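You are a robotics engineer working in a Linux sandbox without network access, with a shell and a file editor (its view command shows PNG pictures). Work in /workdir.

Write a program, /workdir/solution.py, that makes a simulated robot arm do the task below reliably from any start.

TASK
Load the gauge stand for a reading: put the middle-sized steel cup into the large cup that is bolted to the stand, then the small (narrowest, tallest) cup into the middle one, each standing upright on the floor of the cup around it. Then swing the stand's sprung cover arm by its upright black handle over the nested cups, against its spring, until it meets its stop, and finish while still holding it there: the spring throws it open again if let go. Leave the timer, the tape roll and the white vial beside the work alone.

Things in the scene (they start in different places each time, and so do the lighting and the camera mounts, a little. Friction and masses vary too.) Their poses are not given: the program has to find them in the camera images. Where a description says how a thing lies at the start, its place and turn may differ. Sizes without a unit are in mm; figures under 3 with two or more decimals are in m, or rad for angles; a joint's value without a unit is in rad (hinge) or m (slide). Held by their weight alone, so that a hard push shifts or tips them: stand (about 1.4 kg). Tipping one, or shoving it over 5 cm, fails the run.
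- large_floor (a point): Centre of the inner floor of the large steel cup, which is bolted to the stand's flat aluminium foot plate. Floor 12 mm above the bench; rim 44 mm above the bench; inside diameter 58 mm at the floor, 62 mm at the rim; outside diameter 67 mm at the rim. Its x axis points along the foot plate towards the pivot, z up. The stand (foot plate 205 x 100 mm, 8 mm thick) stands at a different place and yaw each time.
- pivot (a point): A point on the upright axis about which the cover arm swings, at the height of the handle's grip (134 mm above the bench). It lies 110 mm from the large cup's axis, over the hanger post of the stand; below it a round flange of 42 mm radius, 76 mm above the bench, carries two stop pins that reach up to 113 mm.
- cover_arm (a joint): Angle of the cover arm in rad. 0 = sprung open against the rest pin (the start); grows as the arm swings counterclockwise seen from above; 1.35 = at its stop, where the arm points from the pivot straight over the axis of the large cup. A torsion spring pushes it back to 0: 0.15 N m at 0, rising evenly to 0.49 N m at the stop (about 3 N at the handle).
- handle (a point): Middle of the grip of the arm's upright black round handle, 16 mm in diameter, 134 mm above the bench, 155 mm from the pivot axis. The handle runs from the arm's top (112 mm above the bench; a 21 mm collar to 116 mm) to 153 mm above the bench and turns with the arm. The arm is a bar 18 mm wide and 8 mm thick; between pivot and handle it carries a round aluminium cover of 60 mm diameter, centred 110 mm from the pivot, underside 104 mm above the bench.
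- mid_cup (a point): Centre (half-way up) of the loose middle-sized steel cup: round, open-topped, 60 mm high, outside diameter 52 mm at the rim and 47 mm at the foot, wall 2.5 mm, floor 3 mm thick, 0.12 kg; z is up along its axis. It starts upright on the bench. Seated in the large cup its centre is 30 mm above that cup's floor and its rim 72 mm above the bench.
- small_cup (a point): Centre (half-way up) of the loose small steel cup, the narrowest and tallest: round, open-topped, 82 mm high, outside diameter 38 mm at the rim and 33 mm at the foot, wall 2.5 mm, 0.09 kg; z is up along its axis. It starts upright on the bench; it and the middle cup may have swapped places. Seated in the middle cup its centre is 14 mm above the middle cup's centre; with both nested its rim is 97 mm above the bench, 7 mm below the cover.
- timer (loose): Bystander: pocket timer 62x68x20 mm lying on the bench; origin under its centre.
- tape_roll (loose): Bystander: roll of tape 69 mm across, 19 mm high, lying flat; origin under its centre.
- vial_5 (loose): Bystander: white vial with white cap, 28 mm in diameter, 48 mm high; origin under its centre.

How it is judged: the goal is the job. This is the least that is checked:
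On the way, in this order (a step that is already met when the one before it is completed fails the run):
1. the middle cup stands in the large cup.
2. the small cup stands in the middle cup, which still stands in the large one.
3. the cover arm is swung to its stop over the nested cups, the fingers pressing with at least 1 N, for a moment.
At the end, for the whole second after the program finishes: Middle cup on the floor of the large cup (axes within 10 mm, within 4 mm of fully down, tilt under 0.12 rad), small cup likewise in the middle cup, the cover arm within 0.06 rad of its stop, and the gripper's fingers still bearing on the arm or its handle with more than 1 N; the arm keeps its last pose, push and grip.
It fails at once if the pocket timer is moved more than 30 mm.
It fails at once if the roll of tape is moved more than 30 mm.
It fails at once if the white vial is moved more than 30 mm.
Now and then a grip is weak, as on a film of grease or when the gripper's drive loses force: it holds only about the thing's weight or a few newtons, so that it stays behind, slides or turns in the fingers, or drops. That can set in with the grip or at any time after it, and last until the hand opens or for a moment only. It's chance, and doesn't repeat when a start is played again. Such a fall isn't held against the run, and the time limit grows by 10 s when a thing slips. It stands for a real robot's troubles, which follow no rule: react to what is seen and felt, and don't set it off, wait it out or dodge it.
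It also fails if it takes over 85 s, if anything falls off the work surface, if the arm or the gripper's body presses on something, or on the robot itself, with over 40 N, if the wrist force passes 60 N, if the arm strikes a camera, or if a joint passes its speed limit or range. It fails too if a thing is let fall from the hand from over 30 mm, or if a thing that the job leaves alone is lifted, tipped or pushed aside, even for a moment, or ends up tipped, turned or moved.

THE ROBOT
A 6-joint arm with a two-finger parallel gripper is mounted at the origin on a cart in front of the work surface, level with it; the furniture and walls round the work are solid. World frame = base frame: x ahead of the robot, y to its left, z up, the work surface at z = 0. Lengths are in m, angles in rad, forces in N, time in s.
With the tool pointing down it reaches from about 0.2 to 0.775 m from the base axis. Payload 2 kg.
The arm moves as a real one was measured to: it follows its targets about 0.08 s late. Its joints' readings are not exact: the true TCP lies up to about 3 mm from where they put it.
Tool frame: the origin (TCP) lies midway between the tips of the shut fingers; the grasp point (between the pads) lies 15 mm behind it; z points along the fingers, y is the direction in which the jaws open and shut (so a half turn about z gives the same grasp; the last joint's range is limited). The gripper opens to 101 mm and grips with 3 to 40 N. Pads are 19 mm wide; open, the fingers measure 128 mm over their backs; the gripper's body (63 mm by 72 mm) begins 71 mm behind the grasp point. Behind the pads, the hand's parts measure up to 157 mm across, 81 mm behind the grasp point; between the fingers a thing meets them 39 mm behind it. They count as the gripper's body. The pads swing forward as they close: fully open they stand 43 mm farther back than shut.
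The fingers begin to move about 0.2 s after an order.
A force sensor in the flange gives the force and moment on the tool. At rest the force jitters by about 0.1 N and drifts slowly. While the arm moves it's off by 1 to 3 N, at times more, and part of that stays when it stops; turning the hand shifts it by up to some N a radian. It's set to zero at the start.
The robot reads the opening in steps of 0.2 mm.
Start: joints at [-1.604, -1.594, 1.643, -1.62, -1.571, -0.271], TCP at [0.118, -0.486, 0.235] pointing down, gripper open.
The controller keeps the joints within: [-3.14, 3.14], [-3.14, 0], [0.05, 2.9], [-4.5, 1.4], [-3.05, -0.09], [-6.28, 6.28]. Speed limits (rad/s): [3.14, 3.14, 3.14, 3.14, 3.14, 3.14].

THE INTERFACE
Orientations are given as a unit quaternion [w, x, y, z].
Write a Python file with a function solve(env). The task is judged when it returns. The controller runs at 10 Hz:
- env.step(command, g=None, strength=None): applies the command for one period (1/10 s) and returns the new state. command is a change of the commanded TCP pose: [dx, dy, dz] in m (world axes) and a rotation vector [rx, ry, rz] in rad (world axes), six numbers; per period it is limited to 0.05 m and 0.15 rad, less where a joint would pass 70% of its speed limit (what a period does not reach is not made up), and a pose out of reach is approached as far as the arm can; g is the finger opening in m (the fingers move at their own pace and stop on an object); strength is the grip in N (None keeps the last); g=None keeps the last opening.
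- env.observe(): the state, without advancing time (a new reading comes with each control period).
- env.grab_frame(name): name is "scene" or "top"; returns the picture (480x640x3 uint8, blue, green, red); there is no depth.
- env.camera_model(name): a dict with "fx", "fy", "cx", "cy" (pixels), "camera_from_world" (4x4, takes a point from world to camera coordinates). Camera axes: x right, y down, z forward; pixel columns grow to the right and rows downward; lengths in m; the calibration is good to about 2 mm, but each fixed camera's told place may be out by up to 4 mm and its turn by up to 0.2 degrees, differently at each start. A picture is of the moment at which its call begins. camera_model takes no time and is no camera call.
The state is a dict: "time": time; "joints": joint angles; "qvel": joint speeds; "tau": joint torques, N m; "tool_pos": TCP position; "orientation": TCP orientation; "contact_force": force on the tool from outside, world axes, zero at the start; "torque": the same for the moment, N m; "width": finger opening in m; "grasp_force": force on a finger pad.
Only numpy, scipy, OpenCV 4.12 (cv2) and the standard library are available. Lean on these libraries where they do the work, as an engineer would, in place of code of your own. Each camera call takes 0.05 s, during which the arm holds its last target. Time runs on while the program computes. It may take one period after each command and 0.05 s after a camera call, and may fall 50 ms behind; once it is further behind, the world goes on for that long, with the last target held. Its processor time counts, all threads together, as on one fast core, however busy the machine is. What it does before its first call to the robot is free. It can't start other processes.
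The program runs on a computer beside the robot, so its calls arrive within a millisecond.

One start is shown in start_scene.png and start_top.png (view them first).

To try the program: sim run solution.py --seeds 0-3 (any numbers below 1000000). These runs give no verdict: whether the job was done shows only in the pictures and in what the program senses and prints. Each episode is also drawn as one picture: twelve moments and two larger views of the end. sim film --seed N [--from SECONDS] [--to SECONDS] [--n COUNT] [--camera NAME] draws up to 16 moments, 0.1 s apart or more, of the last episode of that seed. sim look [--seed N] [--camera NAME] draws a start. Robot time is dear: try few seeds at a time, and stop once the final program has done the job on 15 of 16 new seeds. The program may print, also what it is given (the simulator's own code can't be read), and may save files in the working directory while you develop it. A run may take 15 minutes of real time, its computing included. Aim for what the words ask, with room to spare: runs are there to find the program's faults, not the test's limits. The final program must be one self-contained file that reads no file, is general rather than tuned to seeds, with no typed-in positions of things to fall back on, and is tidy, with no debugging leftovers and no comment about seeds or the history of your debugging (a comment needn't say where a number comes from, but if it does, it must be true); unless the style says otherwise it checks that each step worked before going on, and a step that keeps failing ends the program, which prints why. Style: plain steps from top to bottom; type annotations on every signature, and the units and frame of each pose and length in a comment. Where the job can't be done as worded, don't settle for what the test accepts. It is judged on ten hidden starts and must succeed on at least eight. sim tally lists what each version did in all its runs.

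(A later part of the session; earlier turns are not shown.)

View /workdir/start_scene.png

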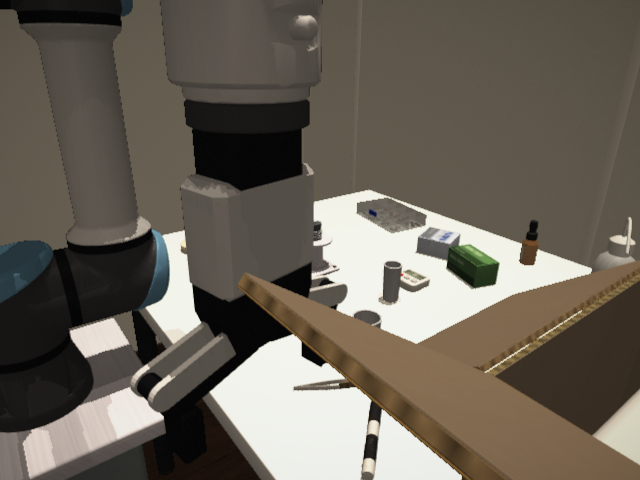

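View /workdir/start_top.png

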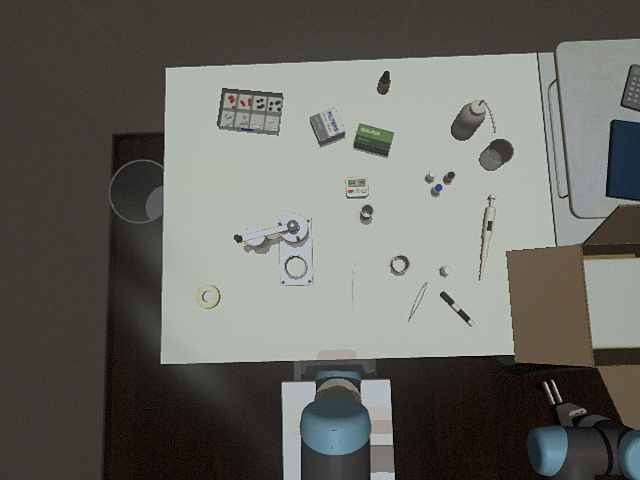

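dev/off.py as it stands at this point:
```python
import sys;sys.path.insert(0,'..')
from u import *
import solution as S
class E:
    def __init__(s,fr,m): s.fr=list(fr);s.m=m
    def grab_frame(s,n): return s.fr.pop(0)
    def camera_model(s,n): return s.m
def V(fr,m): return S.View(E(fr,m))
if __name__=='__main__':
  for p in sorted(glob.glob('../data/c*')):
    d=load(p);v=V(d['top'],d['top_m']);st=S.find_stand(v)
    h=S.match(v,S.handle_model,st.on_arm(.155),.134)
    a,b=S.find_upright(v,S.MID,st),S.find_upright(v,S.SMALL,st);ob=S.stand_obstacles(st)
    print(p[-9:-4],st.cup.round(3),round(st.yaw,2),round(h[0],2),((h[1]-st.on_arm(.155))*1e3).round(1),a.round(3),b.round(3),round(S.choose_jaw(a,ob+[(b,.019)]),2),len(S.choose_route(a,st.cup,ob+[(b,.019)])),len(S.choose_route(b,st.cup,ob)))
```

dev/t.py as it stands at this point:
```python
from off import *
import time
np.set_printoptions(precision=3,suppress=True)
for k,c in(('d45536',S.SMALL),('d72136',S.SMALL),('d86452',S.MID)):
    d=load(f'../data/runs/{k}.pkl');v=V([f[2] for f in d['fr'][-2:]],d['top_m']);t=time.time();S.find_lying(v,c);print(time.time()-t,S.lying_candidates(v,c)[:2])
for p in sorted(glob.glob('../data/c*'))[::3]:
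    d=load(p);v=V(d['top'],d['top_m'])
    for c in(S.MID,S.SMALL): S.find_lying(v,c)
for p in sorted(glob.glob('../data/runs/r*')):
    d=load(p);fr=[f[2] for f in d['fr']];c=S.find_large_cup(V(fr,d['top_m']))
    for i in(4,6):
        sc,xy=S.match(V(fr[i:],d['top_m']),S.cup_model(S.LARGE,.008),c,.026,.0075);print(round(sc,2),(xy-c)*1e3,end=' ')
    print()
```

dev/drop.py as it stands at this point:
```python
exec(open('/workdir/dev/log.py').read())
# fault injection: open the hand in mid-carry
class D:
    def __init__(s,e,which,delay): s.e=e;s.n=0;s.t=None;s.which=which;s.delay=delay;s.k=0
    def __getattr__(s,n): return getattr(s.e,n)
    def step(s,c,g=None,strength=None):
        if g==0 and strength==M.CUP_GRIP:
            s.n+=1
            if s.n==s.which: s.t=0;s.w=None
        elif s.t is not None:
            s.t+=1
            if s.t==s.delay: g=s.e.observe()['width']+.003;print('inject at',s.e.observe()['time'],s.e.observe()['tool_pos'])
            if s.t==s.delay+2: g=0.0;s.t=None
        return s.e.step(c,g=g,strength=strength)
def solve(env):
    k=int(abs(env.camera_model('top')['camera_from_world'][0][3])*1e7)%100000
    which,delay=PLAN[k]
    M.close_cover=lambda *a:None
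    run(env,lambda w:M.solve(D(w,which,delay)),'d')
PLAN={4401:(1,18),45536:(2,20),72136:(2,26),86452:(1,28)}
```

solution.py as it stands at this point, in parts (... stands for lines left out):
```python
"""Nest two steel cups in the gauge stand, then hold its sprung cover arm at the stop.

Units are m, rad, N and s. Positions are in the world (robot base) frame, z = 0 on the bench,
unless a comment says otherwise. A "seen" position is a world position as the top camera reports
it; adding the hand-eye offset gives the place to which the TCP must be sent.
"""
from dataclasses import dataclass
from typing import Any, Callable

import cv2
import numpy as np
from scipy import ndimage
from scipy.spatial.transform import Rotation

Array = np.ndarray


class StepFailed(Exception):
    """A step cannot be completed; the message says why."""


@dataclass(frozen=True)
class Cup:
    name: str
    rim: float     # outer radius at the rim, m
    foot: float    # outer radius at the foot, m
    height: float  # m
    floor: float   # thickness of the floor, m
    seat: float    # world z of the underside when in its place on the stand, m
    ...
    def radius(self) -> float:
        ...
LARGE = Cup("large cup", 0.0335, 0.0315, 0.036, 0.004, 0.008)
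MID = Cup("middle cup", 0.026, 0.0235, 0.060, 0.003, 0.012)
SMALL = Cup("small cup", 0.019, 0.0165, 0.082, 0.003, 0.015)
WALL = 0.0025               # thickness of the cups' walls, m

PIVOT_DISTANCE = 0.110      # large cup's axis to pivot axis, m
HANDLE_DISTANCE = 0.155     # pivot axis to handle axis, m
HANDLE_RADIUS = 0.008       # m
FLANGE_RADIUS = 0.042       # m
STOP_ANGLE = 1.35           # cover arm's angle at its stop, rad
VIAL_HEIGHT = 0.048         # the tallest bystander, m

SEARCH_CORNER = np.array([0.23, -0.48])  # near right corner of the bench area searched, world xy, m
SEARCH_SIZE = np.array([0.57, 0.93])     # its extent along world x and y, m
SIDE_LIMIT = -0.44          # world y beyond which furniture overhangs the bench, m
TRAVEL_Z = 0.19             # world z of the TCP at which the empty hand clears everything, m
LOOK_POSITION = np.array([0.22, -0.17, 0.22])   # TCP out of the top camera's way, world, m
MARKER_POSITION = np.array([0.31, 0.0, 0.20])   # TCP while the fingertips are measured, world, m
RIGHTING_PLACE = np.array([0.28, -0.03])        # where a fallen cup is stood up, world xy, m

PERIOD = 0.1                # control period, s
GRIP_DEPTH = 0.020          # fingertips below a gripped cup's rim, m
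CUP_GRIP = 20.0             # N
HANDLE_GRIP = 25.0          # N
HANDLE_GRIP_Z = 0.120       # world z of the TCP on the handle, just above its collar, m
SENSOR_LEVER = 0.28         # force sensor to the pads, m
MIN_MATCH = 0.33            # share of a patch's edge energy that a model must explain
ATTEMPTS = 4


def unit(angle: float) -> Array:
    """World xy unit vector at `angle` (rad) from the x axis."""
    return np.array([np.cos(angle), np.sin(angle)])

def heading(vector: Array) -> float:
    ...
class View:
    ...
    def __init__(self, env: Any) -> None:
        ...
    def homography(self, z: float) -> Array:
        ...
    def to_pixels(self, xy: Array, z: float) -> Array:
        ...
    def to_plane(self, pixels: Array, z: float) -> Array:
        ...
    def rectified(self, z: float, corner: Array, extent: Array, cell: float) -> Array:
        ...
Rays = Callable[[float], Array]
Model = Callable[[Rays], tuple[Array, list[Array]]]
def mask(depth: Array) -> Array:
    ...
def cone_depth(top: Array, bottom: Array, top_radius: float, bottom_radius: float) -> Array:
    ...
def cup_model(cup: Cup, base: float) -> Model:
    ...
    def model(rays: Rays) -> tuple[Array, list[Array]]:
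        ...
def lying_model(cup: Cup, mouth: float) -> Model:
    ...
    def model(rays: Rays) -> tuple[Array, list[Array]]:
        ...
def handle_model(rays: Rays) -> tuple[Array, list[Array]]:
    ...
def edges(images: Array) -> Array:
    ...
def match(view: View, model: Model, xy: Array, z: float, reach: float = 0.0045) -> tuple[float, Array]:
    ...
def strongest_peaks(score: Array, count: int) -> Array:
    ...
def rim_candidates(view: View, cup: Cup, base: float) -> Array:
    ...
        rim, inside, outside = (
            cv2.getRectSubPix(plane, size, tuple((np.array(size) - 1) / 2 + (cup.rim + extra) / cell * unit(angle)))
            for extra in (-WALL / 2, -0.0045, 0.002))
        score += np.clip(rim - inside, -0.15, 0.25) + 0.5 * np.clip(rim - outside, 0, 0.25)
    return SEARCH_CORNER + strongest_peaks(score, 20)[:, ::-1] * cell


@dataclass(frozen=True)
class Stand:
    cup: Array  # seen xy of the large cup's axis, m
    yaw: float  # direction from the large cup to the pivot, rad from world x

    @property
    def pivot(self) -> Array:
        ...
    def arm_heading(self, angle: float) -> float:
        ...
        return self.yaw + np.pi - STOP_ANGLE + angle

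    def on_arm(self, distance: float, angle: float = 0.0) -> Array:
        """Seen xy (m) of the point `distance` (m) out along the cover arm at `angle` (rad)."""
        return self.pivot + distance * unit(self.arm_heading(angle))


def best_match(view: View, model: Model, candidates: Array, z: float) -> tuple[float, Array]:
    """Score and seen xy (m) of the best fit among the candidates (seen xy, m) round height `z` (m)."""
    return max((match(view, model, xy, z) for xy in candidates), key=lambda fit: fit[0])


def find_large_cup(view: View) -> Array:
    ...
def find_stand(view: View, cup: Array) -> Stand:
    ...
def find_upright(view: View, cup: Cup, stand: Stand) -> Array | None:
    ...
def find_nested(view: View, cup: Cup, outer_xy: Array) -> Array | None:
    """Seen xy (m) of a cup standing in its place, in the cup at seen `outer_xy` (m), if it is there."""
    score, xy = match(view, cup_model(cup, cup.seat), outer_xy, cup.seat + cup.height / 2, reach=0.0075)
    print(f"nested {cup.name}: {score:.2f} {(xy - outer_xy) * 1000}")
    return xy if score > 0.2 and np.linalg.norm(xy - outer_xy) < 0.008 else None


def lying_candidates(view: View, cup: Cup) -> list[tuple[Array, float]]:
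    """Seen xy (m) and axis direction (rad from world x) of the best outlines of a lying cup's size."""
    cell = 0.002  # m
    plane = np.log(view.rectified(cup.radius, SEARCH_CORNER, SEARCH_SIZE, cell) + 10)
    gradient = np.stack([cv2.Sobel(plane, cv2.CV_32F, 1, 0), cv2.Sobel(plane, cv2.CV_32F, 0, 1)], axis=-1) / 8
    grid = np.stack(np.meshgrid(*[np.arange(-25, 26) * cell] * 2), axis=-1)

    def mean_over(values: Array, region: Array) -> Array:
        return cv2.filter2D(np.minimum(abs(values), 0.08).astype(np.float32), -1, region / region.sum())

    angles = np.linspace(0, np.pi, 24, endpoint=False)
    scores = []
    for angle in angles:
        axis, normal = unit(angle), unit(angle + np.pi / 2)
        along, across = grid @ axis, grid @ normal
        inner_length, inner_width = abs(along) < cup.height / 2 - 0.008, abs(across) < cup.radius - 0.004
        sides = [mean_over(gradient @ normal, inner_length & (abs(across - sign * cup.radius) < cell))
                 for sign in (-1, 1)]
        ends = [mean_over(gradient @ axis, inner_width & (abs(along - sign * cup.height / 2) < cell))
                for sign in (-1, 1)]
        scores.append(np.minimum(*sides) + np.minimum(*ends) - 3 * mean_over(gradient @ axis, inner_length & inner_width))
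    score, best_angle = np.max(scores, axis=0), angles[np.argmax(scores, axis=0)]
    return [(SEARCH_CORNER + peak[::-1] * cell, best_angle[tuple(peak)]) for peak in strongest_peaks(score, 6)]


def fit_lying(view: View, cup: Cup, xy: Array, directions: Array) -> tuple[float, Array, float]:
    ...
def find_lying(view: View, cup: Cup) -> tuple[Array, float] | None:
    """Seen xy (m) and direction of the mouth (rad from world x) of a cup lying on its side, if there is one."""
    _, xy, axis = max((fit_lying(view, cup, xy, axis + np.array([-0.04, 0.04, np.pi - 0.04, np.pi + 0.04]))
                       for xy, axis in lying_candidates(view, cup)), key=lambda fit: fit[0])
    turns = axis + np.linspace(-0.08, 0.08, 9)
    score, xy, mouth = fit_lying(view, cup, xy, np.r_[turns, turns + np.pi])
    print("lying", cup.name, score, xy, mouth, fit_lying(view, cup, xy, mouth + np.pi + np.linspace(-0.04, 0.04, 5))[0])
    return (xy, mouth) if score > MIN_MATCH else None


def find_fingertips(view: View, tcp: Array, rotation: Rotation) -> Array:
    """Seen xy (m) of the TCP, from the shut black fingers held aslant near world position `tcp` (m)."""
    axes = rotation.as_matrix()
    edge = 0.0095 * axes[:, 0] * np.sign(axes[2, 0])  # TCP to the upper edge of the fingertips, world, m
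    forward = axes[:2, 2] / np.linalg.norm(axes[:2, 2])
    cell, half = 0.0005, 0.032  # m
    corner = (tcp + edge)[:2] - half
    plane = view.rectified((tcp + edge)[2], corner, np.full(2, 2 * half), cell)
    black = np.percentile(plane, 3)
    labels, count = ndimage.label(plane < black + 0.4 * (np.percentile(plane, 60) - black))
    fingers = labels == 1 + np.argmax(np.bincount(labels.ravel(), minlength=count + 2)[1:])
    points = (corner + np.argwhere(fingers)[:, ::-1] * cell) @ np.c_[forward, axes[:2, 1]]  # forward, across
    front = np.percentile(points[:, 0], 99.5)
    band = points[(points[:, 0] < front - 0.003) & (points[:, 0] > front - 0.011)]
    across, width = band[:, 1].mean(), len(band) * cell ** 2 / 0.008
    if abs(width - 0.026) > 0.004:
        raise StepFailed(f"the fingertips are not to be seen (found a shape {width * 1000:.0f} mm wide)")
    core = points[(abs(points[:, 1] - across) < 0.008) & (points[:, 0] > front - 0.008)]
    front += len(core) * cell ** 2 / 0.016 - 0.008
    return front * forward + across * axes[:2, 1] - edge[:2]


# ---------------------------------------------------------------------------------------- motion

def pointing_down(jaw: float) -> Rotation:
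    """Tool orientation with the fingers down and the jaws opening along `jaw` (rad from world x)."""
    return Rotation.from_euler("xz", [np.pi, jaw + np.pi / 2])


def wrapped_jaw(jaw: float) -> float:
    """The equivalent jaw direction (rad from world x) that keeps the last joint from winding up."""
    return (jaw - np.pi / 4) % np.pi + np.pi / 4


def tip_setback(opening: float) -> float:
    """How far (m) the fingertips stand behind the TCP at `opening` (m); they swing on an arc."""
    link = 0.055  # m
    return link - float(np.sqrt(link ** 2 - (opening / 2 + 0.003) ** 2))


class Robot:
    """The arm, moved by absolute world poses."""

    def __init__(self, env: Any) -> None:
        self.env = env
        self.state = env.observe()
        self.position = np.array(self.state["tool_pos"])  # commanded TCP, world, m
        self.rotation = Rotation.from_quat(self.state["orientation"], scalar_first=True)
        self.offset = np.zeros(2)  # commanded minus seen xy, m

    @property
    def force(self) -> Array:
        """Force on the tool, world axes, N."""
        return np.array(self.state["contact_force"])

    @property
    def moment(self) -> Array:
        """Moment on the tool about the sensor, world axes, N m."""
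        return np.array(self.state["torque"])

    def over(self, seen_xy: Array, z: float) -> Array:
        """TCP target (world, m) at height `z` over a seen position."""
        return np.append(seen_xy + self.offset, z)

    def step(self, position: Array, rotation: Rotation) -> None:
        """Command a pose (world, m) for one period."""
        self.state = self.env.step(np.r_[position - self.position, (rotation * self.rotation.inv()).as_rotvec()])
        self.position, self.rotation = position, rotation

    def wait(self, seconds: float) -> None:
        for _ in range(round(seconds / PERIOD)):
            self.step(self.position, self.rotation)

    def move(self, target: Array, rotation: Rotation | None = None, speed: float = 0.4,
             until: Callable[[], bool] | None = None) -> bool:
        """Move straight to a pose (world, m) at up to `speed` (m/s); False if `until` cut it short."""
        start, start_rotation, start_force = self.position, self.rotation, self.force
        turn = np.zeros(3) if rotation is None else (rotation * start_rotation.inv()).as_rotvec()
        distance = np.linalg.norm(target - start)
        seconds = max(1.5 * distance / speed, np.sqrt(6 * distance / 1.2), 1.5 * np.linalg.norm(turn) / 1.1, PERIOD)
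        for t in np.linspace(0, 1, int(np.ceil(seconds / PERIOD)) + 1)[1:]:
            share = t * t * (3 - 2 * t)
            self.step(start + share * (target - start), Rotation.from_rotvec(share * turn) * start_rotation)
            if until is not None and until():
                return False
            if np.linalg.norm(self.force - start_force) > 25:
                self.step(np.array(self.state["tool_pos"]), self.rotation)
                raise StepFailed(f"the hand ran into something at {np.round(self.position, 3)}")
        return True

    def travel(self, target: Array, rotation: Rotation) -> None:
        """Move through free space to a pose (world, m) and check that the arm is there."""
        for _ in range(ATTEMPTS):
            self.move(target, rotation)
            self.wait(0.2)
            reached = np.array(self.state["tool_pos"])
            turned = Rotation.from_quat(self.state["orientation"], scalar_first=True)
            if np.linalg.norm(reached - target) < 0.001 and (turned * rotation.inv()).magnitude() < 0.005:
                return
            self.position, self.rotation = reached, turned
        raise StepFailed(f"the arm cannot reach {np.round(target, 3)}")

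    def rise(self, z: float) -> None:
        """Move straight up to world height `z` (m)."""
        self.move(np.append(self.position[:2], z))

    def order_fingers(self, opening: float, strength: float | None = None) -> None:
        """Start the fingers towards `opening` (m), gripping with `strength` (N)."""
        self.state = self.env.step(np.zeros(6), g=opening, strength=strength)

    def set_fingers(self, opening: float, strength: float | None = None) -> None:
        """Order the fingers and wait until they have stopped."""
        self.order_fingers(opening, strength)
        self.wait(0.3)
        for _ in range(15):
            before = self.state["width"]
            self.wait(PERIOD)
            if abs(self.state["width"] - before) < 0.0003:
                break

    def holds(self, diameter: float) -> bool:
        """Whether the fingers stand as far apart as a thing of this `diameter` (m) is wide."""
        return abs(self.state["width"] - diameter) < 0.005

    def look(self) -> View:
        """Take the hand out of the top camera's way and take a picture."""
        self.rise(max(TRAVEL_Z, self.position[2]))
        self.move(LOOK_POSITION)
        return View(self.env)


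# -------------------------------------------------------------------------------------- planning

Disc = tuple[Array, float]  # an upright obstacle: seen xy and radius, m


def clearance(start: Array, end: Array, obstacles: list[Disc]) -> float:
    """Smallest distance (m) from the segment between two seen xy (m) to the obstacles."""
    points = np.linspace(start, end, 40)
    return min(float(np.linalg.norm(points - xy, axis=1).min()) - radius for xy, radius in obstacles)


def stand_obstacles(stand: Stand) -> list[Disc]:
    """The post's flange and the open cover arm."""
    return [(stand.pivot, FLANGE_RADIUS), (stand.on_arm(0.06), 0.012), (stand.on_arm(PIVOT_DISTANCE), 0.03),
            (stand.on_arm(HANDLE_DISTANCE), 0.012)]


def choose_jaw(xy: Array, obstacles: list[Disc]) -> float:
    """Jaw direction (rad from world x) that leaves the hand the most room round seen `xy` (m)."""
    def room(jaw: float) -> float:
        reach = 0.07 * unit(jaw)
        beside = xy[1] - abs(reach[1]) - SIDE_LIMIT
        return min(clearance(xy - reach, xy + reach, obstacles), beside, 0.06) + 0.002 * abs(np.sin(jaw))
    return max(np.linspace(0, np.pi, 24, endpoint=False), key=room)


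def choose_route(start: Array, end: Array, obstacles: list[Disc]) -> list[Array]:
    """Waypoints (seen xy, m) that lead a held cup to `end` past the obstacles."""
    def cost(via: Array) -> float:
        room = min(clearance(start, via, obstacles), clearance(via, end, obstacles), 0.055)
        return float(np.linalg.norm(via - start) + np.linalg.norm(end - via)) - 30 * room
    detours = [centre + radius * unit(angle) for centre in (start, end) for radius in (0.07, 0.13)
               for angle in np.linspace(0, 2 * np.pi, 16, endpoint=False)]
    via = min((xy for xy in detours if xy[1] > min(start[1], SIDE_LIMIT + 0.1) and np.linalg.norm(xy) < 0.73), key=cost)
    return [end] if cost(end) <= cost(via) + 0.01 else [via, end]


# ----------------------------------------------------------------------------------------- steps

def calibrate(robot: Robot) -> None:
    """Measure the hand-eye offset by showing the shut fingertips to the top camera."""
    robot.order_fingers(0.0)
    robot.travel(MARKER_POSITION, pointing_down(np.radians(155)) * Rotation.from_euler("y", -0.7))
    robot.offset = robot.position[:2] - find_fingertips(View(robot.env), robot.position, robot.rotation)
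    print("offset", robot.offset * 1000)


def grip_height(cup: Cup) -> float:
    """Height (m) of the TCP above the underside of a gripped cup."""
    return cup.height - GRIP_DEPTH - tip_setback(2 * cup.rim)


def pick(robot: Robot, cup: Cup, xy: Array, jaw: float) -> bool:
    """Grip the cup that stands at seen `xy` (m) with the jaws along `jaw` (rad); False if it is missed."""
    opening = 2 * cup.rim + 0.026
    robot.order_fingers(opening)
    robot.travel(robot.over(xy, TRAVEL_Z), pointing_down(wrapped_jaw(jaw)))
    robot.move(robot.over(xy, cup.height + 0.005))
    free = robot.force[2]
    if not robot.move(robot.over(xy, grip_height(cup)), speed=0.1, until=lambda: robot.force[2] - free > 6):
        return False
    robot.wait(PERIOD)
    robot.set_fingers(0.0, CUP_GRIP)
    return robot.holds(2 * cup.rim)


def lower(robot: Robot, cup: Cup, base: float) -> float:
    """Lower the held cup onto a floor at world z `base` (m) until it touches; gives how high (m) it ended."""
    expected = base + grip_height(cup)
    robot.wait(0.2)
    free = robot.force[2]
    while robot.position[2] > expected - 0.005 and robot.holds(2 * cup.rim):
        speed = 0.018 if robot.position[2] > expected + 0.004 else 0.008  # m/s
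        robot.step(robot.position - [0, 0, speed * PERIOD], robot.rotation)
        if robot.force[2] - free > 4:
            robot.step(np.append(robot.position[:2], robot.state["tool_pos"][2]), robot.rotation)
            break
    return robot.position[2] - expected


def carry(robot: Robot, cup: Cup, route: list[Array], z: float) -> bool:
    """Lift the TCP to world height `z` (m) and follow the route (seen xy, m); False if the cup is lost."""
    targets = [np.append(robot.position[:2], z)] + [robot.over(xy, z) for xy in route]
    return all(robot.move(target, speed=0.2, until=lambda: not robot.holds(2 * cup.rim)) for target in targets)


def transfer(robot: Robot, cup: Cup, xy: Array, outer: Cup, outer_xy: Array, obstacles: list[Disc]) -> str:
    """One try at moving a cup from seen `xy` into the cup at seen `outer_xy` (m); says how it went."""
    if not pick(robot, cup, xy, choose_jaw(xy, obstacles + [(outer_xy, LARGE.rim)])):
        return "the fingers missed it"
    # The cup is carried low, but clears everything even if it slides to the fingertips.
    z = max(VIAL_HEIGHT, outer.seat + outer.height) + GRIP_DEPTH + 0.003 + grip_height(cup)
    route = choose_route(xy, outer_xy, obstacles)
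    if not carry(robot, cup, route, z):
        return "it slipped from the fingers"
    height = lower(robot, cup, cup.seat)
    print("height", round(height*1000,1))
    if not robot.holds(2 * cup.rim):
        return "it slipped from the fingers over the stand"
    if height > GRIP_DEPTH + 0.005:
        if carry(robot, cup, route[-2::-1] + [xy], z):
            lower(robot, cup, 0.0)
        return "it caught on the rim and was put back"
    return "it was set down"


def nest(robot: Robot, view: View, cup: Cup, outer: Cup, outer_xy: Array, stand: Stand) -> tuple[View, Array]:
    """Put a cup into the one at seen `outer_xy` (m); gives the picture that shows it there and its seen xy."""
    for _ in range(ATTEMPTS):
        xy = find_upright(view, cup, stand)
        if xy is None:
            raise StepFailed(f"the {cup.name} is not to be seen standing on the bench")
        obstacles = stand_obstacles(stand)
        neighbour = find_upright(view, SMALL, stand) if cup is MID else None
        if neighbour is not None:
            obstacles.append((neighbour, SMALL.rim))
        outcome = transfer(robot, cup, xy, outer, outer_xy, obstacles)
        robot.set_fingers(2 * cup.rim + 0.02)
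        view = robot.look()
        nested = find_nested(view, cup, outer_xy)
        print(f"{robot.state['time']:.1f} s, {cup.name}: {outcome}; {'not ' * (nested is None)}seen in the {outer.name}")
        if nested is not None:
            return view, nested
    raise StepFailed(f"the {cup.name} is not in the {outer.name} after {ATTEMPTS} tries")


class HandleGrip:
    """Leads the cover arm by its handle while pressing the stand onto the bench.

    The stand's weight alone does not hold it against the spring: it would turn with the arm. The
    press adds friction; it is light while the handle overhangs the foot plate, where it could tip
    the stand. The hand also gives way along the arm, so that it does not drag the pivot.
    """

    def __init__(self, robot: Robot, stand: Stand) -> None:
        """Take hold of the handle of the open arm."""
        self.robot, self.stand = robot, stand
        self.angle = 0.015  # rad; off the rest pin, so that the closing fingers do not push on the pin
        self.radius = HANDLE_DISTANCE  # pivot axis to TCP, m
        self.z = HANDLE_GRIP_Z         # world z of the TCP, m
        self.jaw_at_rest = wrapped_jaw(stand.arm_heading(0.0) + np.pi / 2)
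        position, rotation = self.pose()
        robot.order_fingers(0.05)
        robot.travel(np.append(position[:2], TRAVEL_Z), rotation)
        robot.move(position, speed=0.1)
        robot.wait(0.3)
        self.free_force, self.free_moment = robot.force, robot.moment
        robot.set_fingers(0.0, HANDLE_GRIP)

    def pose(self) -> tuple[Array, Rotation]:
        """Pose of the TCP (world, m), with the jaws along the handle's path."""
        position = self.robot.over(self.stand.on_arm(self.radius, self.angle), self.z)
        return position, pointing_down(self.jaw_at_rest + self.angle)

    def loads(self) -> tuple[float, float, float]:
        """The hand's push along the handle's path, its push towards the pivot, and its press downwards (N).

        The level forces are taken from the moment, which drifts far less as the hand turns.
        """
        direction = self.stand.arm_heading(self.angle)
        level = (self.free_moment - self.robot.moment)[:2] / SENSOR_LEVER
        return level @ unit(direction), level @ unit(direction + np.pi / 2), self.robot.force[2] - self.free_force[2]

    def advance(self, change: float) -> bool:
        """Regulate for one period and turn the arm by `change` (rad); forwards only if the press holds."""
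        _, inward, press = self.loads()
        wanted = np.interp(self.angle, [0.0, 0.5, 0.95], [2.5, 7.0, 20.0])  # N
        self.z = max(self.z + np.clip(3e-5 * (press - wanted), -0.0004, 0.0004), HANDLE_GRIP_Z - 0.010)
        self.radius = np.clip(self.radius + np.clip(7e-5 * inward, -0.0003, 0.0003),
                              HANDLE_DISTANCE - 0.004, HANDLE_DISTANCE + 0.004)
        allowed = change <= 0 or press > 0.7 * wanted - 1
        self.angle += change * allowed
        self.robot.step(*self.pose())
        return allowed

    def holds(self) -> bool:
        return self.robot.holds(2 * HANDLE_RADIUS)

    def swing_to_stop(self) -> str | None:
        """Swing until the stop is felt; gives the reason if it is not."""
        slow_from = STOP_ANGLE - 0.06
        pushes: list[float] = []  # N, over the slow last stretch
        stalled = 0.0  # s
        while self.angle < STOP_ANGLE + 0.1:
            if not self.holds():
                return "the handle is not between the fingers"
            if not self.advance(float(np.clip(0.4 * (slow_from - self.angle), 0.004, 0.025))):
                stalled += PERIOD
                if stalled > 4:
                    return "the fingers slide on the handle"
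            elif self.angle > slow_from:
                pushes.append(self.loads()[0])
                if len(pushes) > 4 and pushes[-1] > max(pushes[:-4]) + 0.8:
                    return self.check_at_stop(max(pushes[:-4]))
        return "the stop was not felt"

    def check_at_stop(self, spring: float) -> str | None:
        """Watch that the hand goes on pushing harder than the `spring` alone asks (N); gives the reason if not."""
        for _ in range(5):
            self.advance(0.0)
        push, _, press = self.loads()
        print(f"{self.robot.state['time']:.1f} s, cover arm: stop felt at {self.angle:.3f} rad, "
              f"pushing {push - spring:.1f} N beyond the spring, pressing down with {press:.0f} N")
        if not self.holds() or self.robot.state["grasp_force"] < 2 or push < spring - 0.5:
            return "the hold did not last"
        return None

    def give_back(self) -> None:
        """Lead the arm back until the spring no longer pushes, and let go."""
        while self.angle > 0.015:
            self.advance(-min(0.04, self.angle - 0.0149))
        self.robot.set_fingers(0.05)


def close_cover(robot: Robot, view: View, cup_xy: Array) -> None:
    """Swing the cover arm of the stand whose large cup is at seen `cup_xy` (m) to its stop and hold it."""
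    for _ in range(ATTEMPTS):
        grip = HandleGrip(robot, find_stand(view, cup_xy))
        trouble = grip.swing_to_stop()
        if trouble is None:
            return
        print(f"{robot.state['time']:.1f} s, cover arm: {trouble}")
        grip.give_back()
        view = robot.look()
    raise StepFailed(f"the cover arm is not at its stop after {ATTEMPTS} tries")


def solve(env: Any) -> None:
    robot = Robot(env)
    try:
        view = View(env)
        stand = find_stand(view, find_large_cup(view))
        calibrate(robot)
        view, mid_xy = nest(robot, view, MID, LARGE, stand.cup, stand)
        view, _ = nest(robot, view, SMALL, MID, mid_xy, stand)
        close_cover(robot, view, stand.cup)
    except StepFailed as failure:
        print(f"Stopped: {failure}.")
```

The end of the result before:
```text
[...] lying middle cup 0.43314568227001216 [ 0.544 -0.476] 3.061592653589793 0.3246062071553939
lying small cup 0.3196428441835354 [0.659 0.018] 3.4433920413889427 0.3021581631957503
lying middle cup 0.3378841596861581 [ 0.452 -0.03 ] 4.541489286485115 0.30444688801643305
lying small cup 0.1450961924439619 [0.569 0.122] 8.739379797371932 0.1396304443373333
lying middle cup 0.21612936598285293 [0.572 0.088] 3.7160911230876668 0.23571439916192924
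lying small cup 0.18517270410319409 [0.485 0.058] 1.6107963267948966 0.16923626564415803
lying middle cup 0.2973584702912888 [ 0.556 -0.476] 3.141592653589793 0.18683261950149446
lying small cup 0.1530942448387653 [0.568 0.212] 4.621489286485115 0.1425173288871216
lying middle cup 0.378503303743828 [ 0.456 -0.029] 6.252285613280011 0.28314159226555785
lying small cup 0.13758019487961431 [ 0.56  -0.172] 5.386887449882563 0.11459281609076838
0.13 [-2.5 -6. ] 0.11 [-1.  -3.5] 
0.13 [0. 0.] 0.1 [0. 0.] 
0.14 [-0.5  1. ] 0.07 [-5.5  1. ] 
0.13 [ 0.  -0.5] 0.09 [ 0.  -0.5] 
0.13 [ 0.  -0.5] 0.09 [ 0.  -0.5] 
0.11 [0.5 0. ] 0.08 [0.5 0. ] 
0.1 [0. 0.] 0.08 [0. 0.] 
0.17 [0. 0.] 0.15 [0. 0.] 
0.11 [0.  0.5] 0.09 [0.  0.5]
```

```bash
cd /workdir; python3 - <<'E'
s=open('solution.py').read()
def rep(a,b):
    global s
    assert s.count(a)==1,a
    s=s.replace(a,b)
def between(a,b,new):
    global s
    i=s.index(a);j=s.index(b,i) if b else len(s);s=s[:i]+new+s[j:]
between('def best_match','def lying_candidates','''def best_match(view: View, model: Model, candidates: Iterable[Array], z: float) -> tuple[float, Array]:
    """Score and seen xy (m) of the best fit among the candidates (seen xy, m) round height `z` (m)."""
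    return max((match(view, model, xy, z) for xy in candidates), key=lambda fit: fit[0])


def find_on_stand(view: View, cup: Cup) -> Array:
    """Seen xy (m) of the innermost cup on the stand, wherever the stand is."""
    candidates = rim_candidates(view, cup, cup.seat)
    score, xy = best_match(view, cup_model(cup, cup.seat), candidates, cup.seat + cup.height / 2)
    if score < MIN_MATCH_KNOWN:
        raise StepFailed(f"the {cup.name} is not to be seen on the stand (best match {score:.2f})")
    return xy


def find_stand(view: View, cup_xy: Array) -> Stand:
    """The stand whose large cup is at seen `cup_xy` (m); the black handle gives its yaw."""
    handle_at_zero_yaw = Stand(np.zeros(2), 0.0).on_arm(HANDLE_DISTANCE)  # from the large cup, m
    distance = np.linalg.norm(handle_at_zero_yaw)
    circle = cup_xy + distance * unit(np.linspace(0, 2 * np.pi, 180, endpoint=False)).T
    columns, rows = view.to_pixels(circle, HANDLE_Z).T
    brightness = ndimage.map_coordinates(cv2.blur(view.grey, (5, 5)), [rows, columns], order=1, cval=255)
    dips = np.flatnonzero(brightness == ndimage.minimum_filter1d(brightness, 7, mode="wrap"))
    score, handle = best_match(view, handle_model, circle[dips[np.argsort(brightness[dips])[:5]]], HANDLE_Z)
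    if score < MIN_MATCH_KNOWN or abs(np.linalg.norm(handle - cup_xy) - distance) > 0.005:
        raise StepFailed(f"the cover arm's handle is not to be seen (best match {score:.2f})")
    return Stand(cup_xy, heading(handle - cup_xy) - heading(handle_at_zero_yaw))


def find_upright(view: View, cup: Cup, stand: Stand) -> Array | None:
    """Seen xy (m) of a loose cup standing on the bench, if there is one."""
    candidates = [xy for xy in rim_candidates(view, cup, 0.0)
                  if min(np.linalg.norm(xy - stand.cup), np.linalg.norm(xy - stand.pivot)) > FLANGE_RADIUS]
    score, xy = best_match(view, cup_model(cup, 0.0), candidates, cup.height / 2)
    return xy if score > MIN_MATCH_LOOSE else None


def find_nested(view: View, cup: Cup, near: Array) -> Array | None:
    """Seen xy (m) of a cup standing in its place on the stand, if it is within 8 mm of seen `near` (m)."""
    score, xy = match(view, cup_model(cup, cup.seat), near, cup.seat + cup.height / 2, reach=0.0075)
    return xy if score > MIN_MATCH_KNOWN and np.linalg.norm(xy - near) < 0.008 else None


''')
rep('''    score, best_angle = np.max(scores, axis=0), angles[np.argmax(scores, axis=0)]
''','''    score, best_angle = np.max(scores, axis=0), angles[np.argmax(scores, axis=0)]
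    score[:round((SIDE_LIMIT + cup.rim - SEARCH_CORNER[1]) / cell)] = -1
''')
rep("strongest_peaks(score, 6)","strongest_peaks(score, 4)")
between('    print("lying"','def find_fingertips','''    return (xy, mouth) if score > MIN_MATCH_LOOSE else None


''')
rep("from typing import Any, Callable","from typing import Any, Callable, Iterable")
rep("MIN_MATCH = 0.33            # share of a patch's edge energy that a model must explain\n","""MIN_MATCH_KNOWN = 0.23      # least match score for a part of the stand or a cup on it
MIN_MATCH_LOOSE = 0.38      # least match score for a loose cup
""")
rep("HANDLE_RADIUS = 0.008       # m\n","HANDLE_RADIUS = 0.008       # m\nHANDLE_Z = 0.134            # world z of the middle of the handle, m\n")
rep("PERIOD = 0.1                # control period, s\n","PERIOD = 0.1                # control period, s\nFINGER_ROOM = 0.024         # how much wider than a cup the fingers open round it, m\n")
rep("    print(\"offset\", robot.offset * 1000)\n","")
between('def pointing_down','def wrapped_jaw','''def tool_rotation(jaw: float, tilt: float) -> Rotation:
    """World orientation of the tool with the jaws opening level along `jaw` (rad from world x).

    The fingers point down, or for a positive `tilt` (rad) that far towards the direction jaw + pi/2.
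    """
    return Rotation.from_euler("yxz", [tilt, np.pi, jaw + np.pi / 2])


''')
between('class Robot','# -------------------------------------------------------------------------------------- planning','''class Robot:
    """The arm, moved by absolute world poses: a TCP position, a jaw direction and a tilt."""

    def __init__(self, env: Any) -> None:
        self.env = env
        self.state = env.observe()
        self.position = np.array(self.state["tool_pos"])  # commanded TCP, world, m
        self.rotation = self.measured_rotation            # commanded orientation, world
        self.jaw = heading(self.rotation.apply([0, 1, 0])) % (2 * np.pi)  # rad from world x
        self.tilt = 0.0            # rad
        self.offset = np.zeros(2)  # commanded minus seen world xy, m

    @property
    def measured_rotation(self) -> Rotation:
        return Rotation.from_quat(self.state["orientation"], scalar_first=True)

    @property
    def force(self) -> Array:
        """Force on the tool, world axes, N."""
        return np.array(self.state["contact_force"])

    @property
    def moment(self) -> Array:
        """Moment on the tool about the sensor, world axes, N m."""
        return np.array(self.state["torque"])

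    def report(self, text: str) -> None:
        print(f"{self.state['time']:5.1f} s  {text}")

    def over(self, seen_xy: Array, z: float) -> Array:
        """TCP target (world, m) at height `z` (m) over a seen position (m)."""
        return np.append(seen_xy + self.offset, z)

    def at_height(self, z: float) -> Array:
        """TCP target (world, m) straight above or below the present one, at height `z` (m)."""
        return np.append(self.position[:2], z)

    def step(self, position: Array) -> None:
        """Command a TCP position (world, m) and the present jaw direction and tilt for one period."""
        rotation = tool_rotation(self.jaw, self.tilt)
        self.state = self.env.step(np.r_[position - self.position, (rotation * self.rotation.inv()).as_rotvec()])
        self.position, self.rotation = position, rotation

    def wait(self, seconds: float) -> None:
        for _ in range(round(seconds / PERIOD)):
            self.step(self.position)

    def move(self, target: Array, jaw: float | None = None, tilt: float | None = None, speed: float = 0.4,
             until: Callable[[], bool] | None = None) -> bool:
        """Move straight to `target` (world, m) at up to `speed` (m/s); False if `until` cut it short.

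        `jaw` and `tilt` (rad) are reached on the way; None keeps them.
        """
        start, angles, start_force = self.position, np.array([self.jaw, self.tilt]), self.force
        turn = np.array([self.jaw if jaw is None else jaw, self.tilt if tilt is None else tilt]) - angles
        distance = np.linalg.norm(target - start)
        acceleration, turn_rate = 1.2, 1.1  # peaks, m/s^2 and rad/s
        seconds = max(1.5 * distance / speed, np.sqrt(6 * distance / acceleration),
                      1.5 * np.linalg.norm(turn) / turn_rate)
        for t in np.linspace(0, 1, int(np.ceil(seconds / PERIOD)) + 1)[1:]:
            share = t * t * (3 - 2 * t)
            self.jaw, self.tilt = angles + share * turn
            self.step(start + share * (target - start))
            if until is not None and until():
                return False
            if np.linalg.norm(self.force - start_force) > 30:
                self.step(np.array(self.state["tool_pos"]))
                raise StepFailed(f"the hand ran into something at {np.round(self.position, 3)}")
        return True

    def travel(self, target: Array, jaw: float, tilt: float = 0.0) -> None:
        """Move through free space to a pose (world, m; angles in rad) and check that the arm is there."""
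        for _ in range(ATTEMPTS):
            self.move(target, jaw, tilt)
            self.wait(0.2)
            reached = np.array(self.state["tool_pos"])
            askew = (self.measured_rotation * self.rotation.inv()).magnitude()
            if np.linalg.norm(reached - target) < 0.001 and askew < 0.005:
                return
            self.position, self.rotation = reached, self.measured_rotation
        raise StepFailed(f"the arm cannot reach {np.round(target, 3)}")

    def feel_down(self, expected: float) -> float:
        """Lower the hand until something bears it; gives how far (m) above world z `expected` (m) that is."""
        self.wait(0.2)
        free, width = self.force[2], self.state["width"]
        while self.position[2] > expected - 0.005 and self.holds(width):
            speed = 0.018 if self.position[2] > expected + 0.004 else 0.008  # m/s
            self.step(self.position - [0, 0, speed * PERIOD])
            if self.force[2] - free > 4:
                self.step(self.at_height(self.state["tool_pos"][2]))
                break
        return self.position[2] - expected

    def order_fingers(self, opening: float, strength: float | None = None) -> None:
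        """Start the fingers towards `opening` (m), gripping with `strength` (N)."""
        self.state = self.env.step(np.zeros(6), g=opening, strength=strength)

    def set_fingers(self, opening: float, strength: float | None = None) -> None:
        """Move the fingers to `opening` (m), gripping with `strength` (N), and wait until they stop."""
        self.order_fingers(opening, strength)
        self.wait(0.3)
        for _ in range(15):
            before = self.state["width"]
            self.wait(PERIOD)
            if abs(self.state["width"] - before) < 0.0003:
                break

    def holds(self, diameter: float) -> bool:
        """Whether the fingers stand as far apart as a thing of this `diameter` (m) is wide."""
        return abs(self.state["width"] - diameter) < 0.006

    def look(self) -> View:
        """Take the hand up and out of the top camera's way, and take a picture."""
        self.move(self.at_height(max(TRAVEL_Z, self.position[2])))
        self.move(LOOK_POSITION, tilt=0.0)
        return View(self.env)


''')
between('def calibrate','class HandleGrip','''def calibrate(robot: Robot) -> None:
    """Measure the hand-eye offset by showing the shut fingertips, held aslant, to the top camera."""
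    robot.order_fingers(0.0)
    for jaw in np.radians([155, 165, 145]):
        robot.travel(MARKER_POSITION, jaw, tilt=-0.7)
        seen = find_fingertips(View(robot.env), robot.position, robot.rotation)
        if seen is not None:
            robot.offset = robot.position[:2] - seen
            robot.report(f"hand-eye offset {np.round(robot.offset * 1000, 1)} mm")
            return
    raise StepFailed("the top camera cannot make out the fingertips")


def grip(robot: Robot, cup: Cup) -> None:
    """Shut the fingers on the cup between them, and check that they have it firmly."""
    robot.wait(PERIOD)
    robot.set_fingers(0.0, CUP_GRIP)
    if not robot.holds(2 * cup.radius):
        raise Mishap("the fingers missed it")
    if robot.state["grasp_force"] < CUP_GRIP / 4:
        raise Mishap("the grip was weak")


def pick(robot: Robot, cup: Cup, xy: Array, top: float, z: float, jaw: float) -> None:
    """Grip a cup from above at seen `xy`, with the TCP at world `z`; it reaches up to world z `top` (all m)."""
    robot.order_fingers(2 * cup.rim + FINGER_ROOM)
    robot.travel(robot.over(xy, TRAVEL_Z), wrapped_jaw(jaw))
    robot.move(robot.over(xy, top + 0.01))
    free = robot.force[2]
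    if not robot.move(robot.over(xy, z), speed=0.06, until=lambda: robot.force[2] - free > 6):
        robot.step(robot.at_height(robot.state["tool_pos"][2] + 0.002))
        raise Mishap("a finger landed on something")
    grip(robot, cup)


def carry(robot: Robot, cup: Cup, target: Array, jaw: float | None = None, tilt: float | None = None) -> None:
    """Move the held cup to a TCP pose (world, m; angles in rad, None keeps them)."""
    if not robot.move(target, jaw, tilt, speed=0.2, until=lambda: not robot.holds(2 * cup.radius)):
        raise Mishap("it slipped from the fingers")


def carry_along(robot: Robot, cup: Cup, route: list[Array], z: float) -> None:
    """Lift the TCP to world height `z` (m) and take the held cup along the route (seen xy, m)."""
    for target in [robot.at_height(z)] + [robot.over(xy, z) for xy in route]:
        carry(robot, cup, target)


def transfer(robot: Robot, cup: Cup, xy: Array, outer: Cup, outer_xy: Array, obstacles: list[Disc]) -> None:
    """Set the cup that stands at seen `xy` (m) down in the outer cup at seen `outer_xy` (m)."""
    grip_z = cup.height - GRIP_DEPTH - tip_setback(2 * cup.rim)  # TCP above the cup's underside, m
    pick(robot, cup, xy, cup.height, grip_z, choose_jaw(xy, obstacles + [(outer_xy, LARGE.rim)]))
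    # At this height the cup clears the vial and the outer cup even if it slides to the fingertips.
    z = max(VIAL_HEIGHT, outer.seat + outer.height) + GRIP_DEPTH + 0.003 + grip_z
    route = choose_route(xy, outer_xy, obstacles)
    carry_along(robot, cup, route, z)
    too_high = robot.feel_down(cup.seat + grip_z)
    if not robot.holds(2 * cup.radius):
        raise Mishap("it slipped from the fingers over the stand")
    if too_high > GRIP_DEPTH + 0.005:
        carry_along(robot, cup, route[-2::-1] + [xy], z)
        robot.feel_down(grip_z)
        raise Mishap("it caught on the rim and was put back")
    robot.report(f"{cup.name}: touched the floor of the {outer.name}, {too_high * 1000:+.0f} mm from the due height")


def stand_up(robot: Robot, cup: Cup, xy: Array, mouth: float, obstacles: list[Disc]) -> None:
    """Right the cup that lies at seen `xy` (m) with its mouth towards `mouth` (rad from world x).

    It is first laid along world y in the clear, then taken again with the hand leaning an eighth of a
    turn towards its mouth; a quarter turn of the hand then brings it upright.
    """
    across = 0.05 * unit(mouth + np.pi / 2)

    def room(along: float) -> float:
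        centre = xy + along * unit(mouth)
        return min(clearance(centre - across, centre + across, obstacles), 0.025) - 0.1 * abs(along)

    along = max(np.linspace(-0.25, 0.25, 5) * cup.height, key=room)  # cup's centre to the grip, m
    z = cup.radius - 0.008 - tip_setback(2 * cup.radius)  # TCP, with the fingertips 8 mm below the axis, m
    pick(robot, cup, xy + along * unit(mouth), 2 * cup.rim, z, mouth + np.pi / 2)
    side = np.sign(unit(mouth) @ unit(robot.jaw - np.pi / 2))  # +1 if the mouth is to point along world +y
    to_mouth = np.array([0.0, side])
    carry(robot, cup, robot.at_height(z + 0.11))
    carry(robot, cup, np.append(RIGHTING_PLACE + along * to_mouth, z + 0.11), jaw=np.pi)
    carry(robot, cup, robot.at_height(z + 0.02))
    robot.feel_down(z)
    robot.set_fingers(2 * cup.rim + 0.012)

    along = 0.15 * cup.height  # cup's centre to the second grip, m
    beyond = (0.008 + tip_setback(2 * cup.radius)) * np.sqrt(0.5)  # TCP past the axis, level and down, m
    robot.move(np.append(RIGHTING_PLACE + (along - beyond) * to_mouth, cup.radius - beyond), tilt=side * np.pi / 4)
    grip(robot, cup)
    upright_z = cup.height / 2 + along - beyond  # TCP with the cup standing, m
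    carry(robot, cup, robot.at_height(upright_z + 0.025))
    carry(robot, cup, robot.position, tilt=-side * np.pi / 4)
    robot.feel_down(upright_z)
    robot.set_fingers(2 * cup.rim + FINGER_ROOM)
    robot.move(robot.position - 0.05 * robot.rotation.apply([0, 0, 1]))
    robot.report(f"{cup.name}: stood up again")


def find_fallen(robot: Robot, view: View, cup: Cup) -> tuple[Array, float]:
    """Seen xy (m) and direction of the mouth (rad from world x) of a fallen cup, once it lies still."""
    last = find_lying(view, cup)
    for _ in range(2 * ATTEMPTS):
        now = find_lying(View(robot.env), cup)
        if now is None and last is None:
            raise StepFailed(f"the {cup.name} is not to be seen, standing or lying")
        if now is not None and last is not None and np.linalg.norm(now[0] - last[0]) < 0.003:
            return now
        last = now
    raise StepFailed(f"the {cup.name} has fallen and keeps rolling")


def nest(robot: Robot, view: View, cup: Cup, outer: Cup, outer_xy: Array, stand: Stand) -> tuple[View, Array]:
    """Put a cup into the one at seen `outer_xy` (m); gives the picture that shows it there and its seen xy (m)."""
    for _ in range(ATTEMPTS + 1):
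        obstacles = stand_obstacles(stand)
        neighbour = find_upright(view, SMALL, stand) if cup is MID else None
        if neighbour is not None:
            obstacles.append((neighbour, SMALL.rim))
        xy = find_upright(view, cup, stand)
        try:
            if xy is not None:
                transfer(robot, cup, xy, outer, outer_xy, obstacles)
            else:
                stand_up(robot, cup, *find_fallen(robot, view, cup), obstacles + [(stand.cup, LARGE.rim)])
        except Mishap as mishap:
            robot.report(f"{cup.name}: {mishap}")
        robot.set_fingers(2 * cup.rim + FINGER_ROOM)
        view = robot.look()
        nested = find_nested(view, cup, outer_xy)
        if nested is not None:
            robot.report(f"{cup.name}: seen in the {outer.name}, "
                         f"{np.linalg.norm(nested - outer_xy) * 1000:.1f} mm off its axis")
            return view, nested
        moved = find_nested(view, outer, outer_xy)
        outer_xy = outer_xy if moved is None else moved
    raise StepFailed(f"the {cup.name} is not in the {outer.name} after {ATTEMPTS + 1} tries")


''')
rep('''@dataclass(frozen=True)
class Cup''','''class Mishap(Exception):
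    """One try at a step has gone wrong, and another may follow; the message says how."""


@dataclass(frozen=True)
class Cup''')
between('class HandleGrip',None,'''class HandleGrip:
    """Leads the cover arm by its handle while pressing the stand onto the bench.

    The stand's weight alone may not hold it against the spring: it can turn with the arm. The press
    adds friction; it is light while the handle overhangs the foot plate, where it could tip the
    stand. The hand also gives way along the arm, so that it does not drag the pivot.
    """

    START_ANGLE = 0.025  # rad; off the rest pin, so that the closing fingers do not push on the pin

    def __init__(self, robot: Robot, stand: Stand) -> None:
        """Take hold of the handle of the open arm, with the jaws along the handle's path."""
        self.robot, self.stand = robot, stand
        self.angle = self.START_ANGLE  # of the cover arm, rad
        self.radius = HANDLE_DISTANCE  # pivot axis to TCP, m
        self.z = HANDLE_GRIP_Z         # world z of the TCP, m
        robot.order_fingers(0.05)
        robot.travel(np.append(self.target()[:2], TRAVEL_Z), wrapped_jaw(stand.arm_heading(self.angle) + np.pi / 2))
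        robot.move(self.target(), speed=0.1)
        robot.wait(0.3)
        self.free_force, self.free_moment = robot.force, robot.moment
        robot.set_fingers(0.0, HANDLE_GRIP)

    def target(self) -> Array:
        """Position of the TCP, world, m."""
        return self.robot.over(self.stand.on_arm(self.radius, self.angle), self.z)

    def loads(self) -> tuple[float, float, float]:
        """The hand's push along the handle's path, its push towards the pivot, and its press downwards (N).

        The level forces are taken from the moment, which drifts far less as the hand turns.
        """
        direction = self.stand.arm_heading(self.angle)
        level = (self.free_moment - self.robot.moment)[:2] / SENSOR_LEVER
        return level @ unit(direction), level @ unit(direction + np.pi / 2), self.robot.force[2] - self.free_force[2]

    def advance(self, change: float) -> bool:
        """Regulate for one period and turn the arm by `change` (rad); False if it had to wait for the press."""
        _, inward, press = self.loads()
        wanted = np.interp(self.angle, [0.0, 0.5, 0.95], [2.5, 7.0, 20.0])  # N
        self.z = max(self.z + np.clip(3e-5 * (press - wanted), -0.0004, 0.0004), HANDLE_GRIP_Z - 0.010)
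        self.radius = np.clip(self.radius + np.clip(7e-5 * inward, -0.0003, 0.0003),
                              HANDLE_DISTANCE - 0.005, HANDLE_DISTANCE + 0.005)
        allowed = change <= 0 or press > 0.7 * wanted - 1
        if allowed:
            self.angle += change
            self.robot.jaw += change
        self.robot.step(self.target())
        return allowed

    def swing_to_stop(self) -> float:
        """Swing until the push steps up at the stop; gives the push (N) that the spring took just before."""
        slow_from = STOP_ANGLE - 0.06  # rad
        pushes: list[float] = []       # over the slow last stretch, N
        stalled = 0.0                  # s
        while self.angle < STOP_ANGLE + 0.1:
            if not self.robot.holds(2 * HANDLE_RADIUS):
                raise Mishap("the handle is not between the fingers")
            if not self.advance(float(np.clip(0.4 * (slow_from - self.angle), 0.004, 0.025))):
                stalled += PERIOD
                if stalled > 5:
                    raise Mishap("the fingers slide on the handle")
            elif self.angle > slow_from:
                pushes.append(self.loads()[0])
                if len(pushes) > 4 and pushes[-1] > max(pushes[:-4]) + 0.8:
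                    return max(pushes[:-4])
        raise Mishap("the stop was not felt")

    def check_hold(self, spring: float) -> None:
        """Check that the hand keeps its grip and pushes at least as hard as the `spring` (N)."""
        for _ in range(5):
            self.advance(0.0)
        push, _, press = self.loads()
        if not self.robot.holds(2 * HANDLE_RADIUS) or self.robot.state["grasp_force"] < 1.5 or push < spring - 0.5:
            raise Mishap("the hold at the stop did not last")
        self.robot.report(f"cover arm: held at its stop, felt at {self.angle:.3f} rad; pushing "
                          f"{push - spring:.1f} N beyond the spring and {press:.0f} N down")

    def give_back(self) -> None:
        """Lead the arm back to its rest pin and let go."""
        for change in np.diff(np.linspace(self.angle, self.START_ANGLE, int(self.angle / 0.035) + 2)):
            self.advance(change)
        self.robot.set_fingers(0.05)


def close_cover(robot: Robot, view: View, large_xy: Array, small_xy: Array) -> None:
    """Swing the cover arm to its stop over the nested cups (seen xy, m) and hold it there."""
    stand = find_stand(view, large_xy)
    for _ in range(ATTEMPTS):
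        handle = HandleGrip(robot, stand)
        try:
            handle.check_hold(handle.swing_to_stop())
            return
        except Mishap as mishap:
            robot.report(f"cover arm: {mishap}")
        handle.give_back()
        view = robot.look()
        stand = find_stand(view, large_xy + find_on_stand(view, SMALL) - small_xy)
    raise StepFailed(f"the cover arm is not at its stop after {ATTEMPTS} tries")


def solve(env: Any) -> None:
    robot = Robot(env)
    try:
        view = View(env)
        stand = find_stand(view, find_on_stand(view, LARGE))
        calibrate(robot)
        view, mid_xy = nest(robot, view, MID, LARGE, stand.cup, stand)
        view, small_xy = nest(robot, view, SMALL, MID, mid_xy, stand)
        close_cover(robot, view, stand.cup, small_xy)
    except StepFailed as failure:
        robot.report(f"Stopped: {failure}.")
''')
rep('''rotation: Rotation) -> Array:
    """Seen xy (m) of the TCP, from the shut black fingers held aslant near world position `tcp` (m)."""''','''rotation: Rotation) -> Array | None:
    """Seen xy (m) of the TCP, if the shut black fingers show aslant near world position `tcp` (m)."""''')
rep('''        raise StepFailed(f"the fingertips are not to be seen (found a shape {width * 1000:.0f} mm wide)")
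''','''        return None
''')
open('solution.py','w').write(s)
E
cd dev; python3 - <<'E'
from off import *
print(S.tool_rotation(np.radians(155),-.7).as_matrix().round(2), S.tool_rotation(np.pi,.78).apply([0,0,1]))
for p in sorted(glob.glob('../data/runs/r*')):
    d=load(p);fr=[f[2] for f in d['fr']];c=S.find_on_stand(V(fr,d['top_m']),S.LARGE);print(((S.find_on_stand(V(fr[-2:],d['top_m']),S.SMALL)-c)*1e3).round(1),end='')
E
cd ..; sed -i 's/M.close_cover=lambda \*a:None/pass/' dev/drop.py; sim run dev/drop.py --seeds 10-12
```

```text
[[-0.32 -0.91  0.27]
 [-0.69  0.42  0.58]
 [-0.64  0.   -0.76]] [-2.22044605e-16 -7.03279419e-01 -7.10913538e-01]
[1.5 0.5][ 4.  -3.5][ 3.5 -1.5][2. 0.][1. 0.][ 2. -2.][ 2.5 -1.5][-2.5 -1. ][0.  0.5]seed 10: ran (75.99 s, 2.89 s of it while the program computed)
  peaks (forces smoothed over 0.04 s; joint_speed as a share of its limit): {'wrist_N': 35.68, 'joint_speed': 0.57}
  printed:
    log 45536
      2.6 s  hand-eye offset [ 2.  -1.2] mm
     13.8 s  middle cup: touched the floor of the large cup, +1 mm from the due height
     16.6 s  middle cup: seen in the large cup, 0.7 mm off its axis
    inject at 21.8833 [ 0.418 -0.125  0.152]
     22.4 s  small cup: it slipped from the fingers
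     44.8 s  small cup: stood up again
     59.7 s  small cup: touched the floor of the middle cup, -0 mm from the due height
     62.5 s  small cup: seen in the middle cup, 0.5 mm off its axis
     74.7 s  cover arm: held at its stop, felt at 1.357 rad; pushing 3.7 N beyond the spring and 20 N down
seed 11: ran (55.32 s, 0.72 s of it while the program computed)
  peaks (forces smoothed over 0.04 s; joint_speed as a share of its limit): {'wrist_N': 21.53, 'joint_speed': 0.54}
  printed:
    log 72136
      2.6 s  hand-eye offset [7.7 1.7] mm
     13.8 s  middle cup: touched the floor of the large cup, +2 mm from the due height
     16.7 s  middle cup: seen in the large cup, 0.5 mm off its axis
     22.3 s  small cup: the grip was weak
    inject at 24.0667 [ 0.539 -0.346  0.192]
     39.1 s  small cup: touched the floor of the middle cup, +0 mm from the due height
     41.9 s  small cup: seen in the middle cup, 1.1 mm off its axis
     54.0 s  cover arm: held at its stop, felt at 1.361 rad; pushing 3.2 N beyond the spring and 20 N down
seed 12: ran (82.91 s, 3.21 s of it while the program computed)
  peaks (forces smoothed over 0.04 s; joint_speed as a share of its limit): {'wrist_N': 23.39, 'joint_speed': 0.59}
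  printed:
    log 86452
      2.6 s  hand-eye offset [ 2.5 -2.8] mm
    inject at 9.8583 [ 0.541 -0.013  0.103]
     10.4 s  middle cup: it slipped from the fingers
     34.7 s  middle cup: stood up again
     49.2 s  middle cup: touched the floor of the large cup, -0 mm from the due height
     52.4 s  middle cup: seen in the large cup, 1.8 mm off its axis
     66.1 s  small cup: touched the floor of the middle cup, +0 mm from the due height
     69.2 s  small cup: seen in the middle cup, 2.0 mm off its axis
     81.6 s  cover arm: held at its stop, felt at 1.361 rad; pushing 4.2 N beyond the spring and 20 N down
seed 10 drawn, picture: /workdir/pics/film_68_10.png
seed 11 drawn, picture: /workdir/pics/film_68_11.png
seed 12 drawn, picture: /workdir/pics/film_68_12.png
3 run
```

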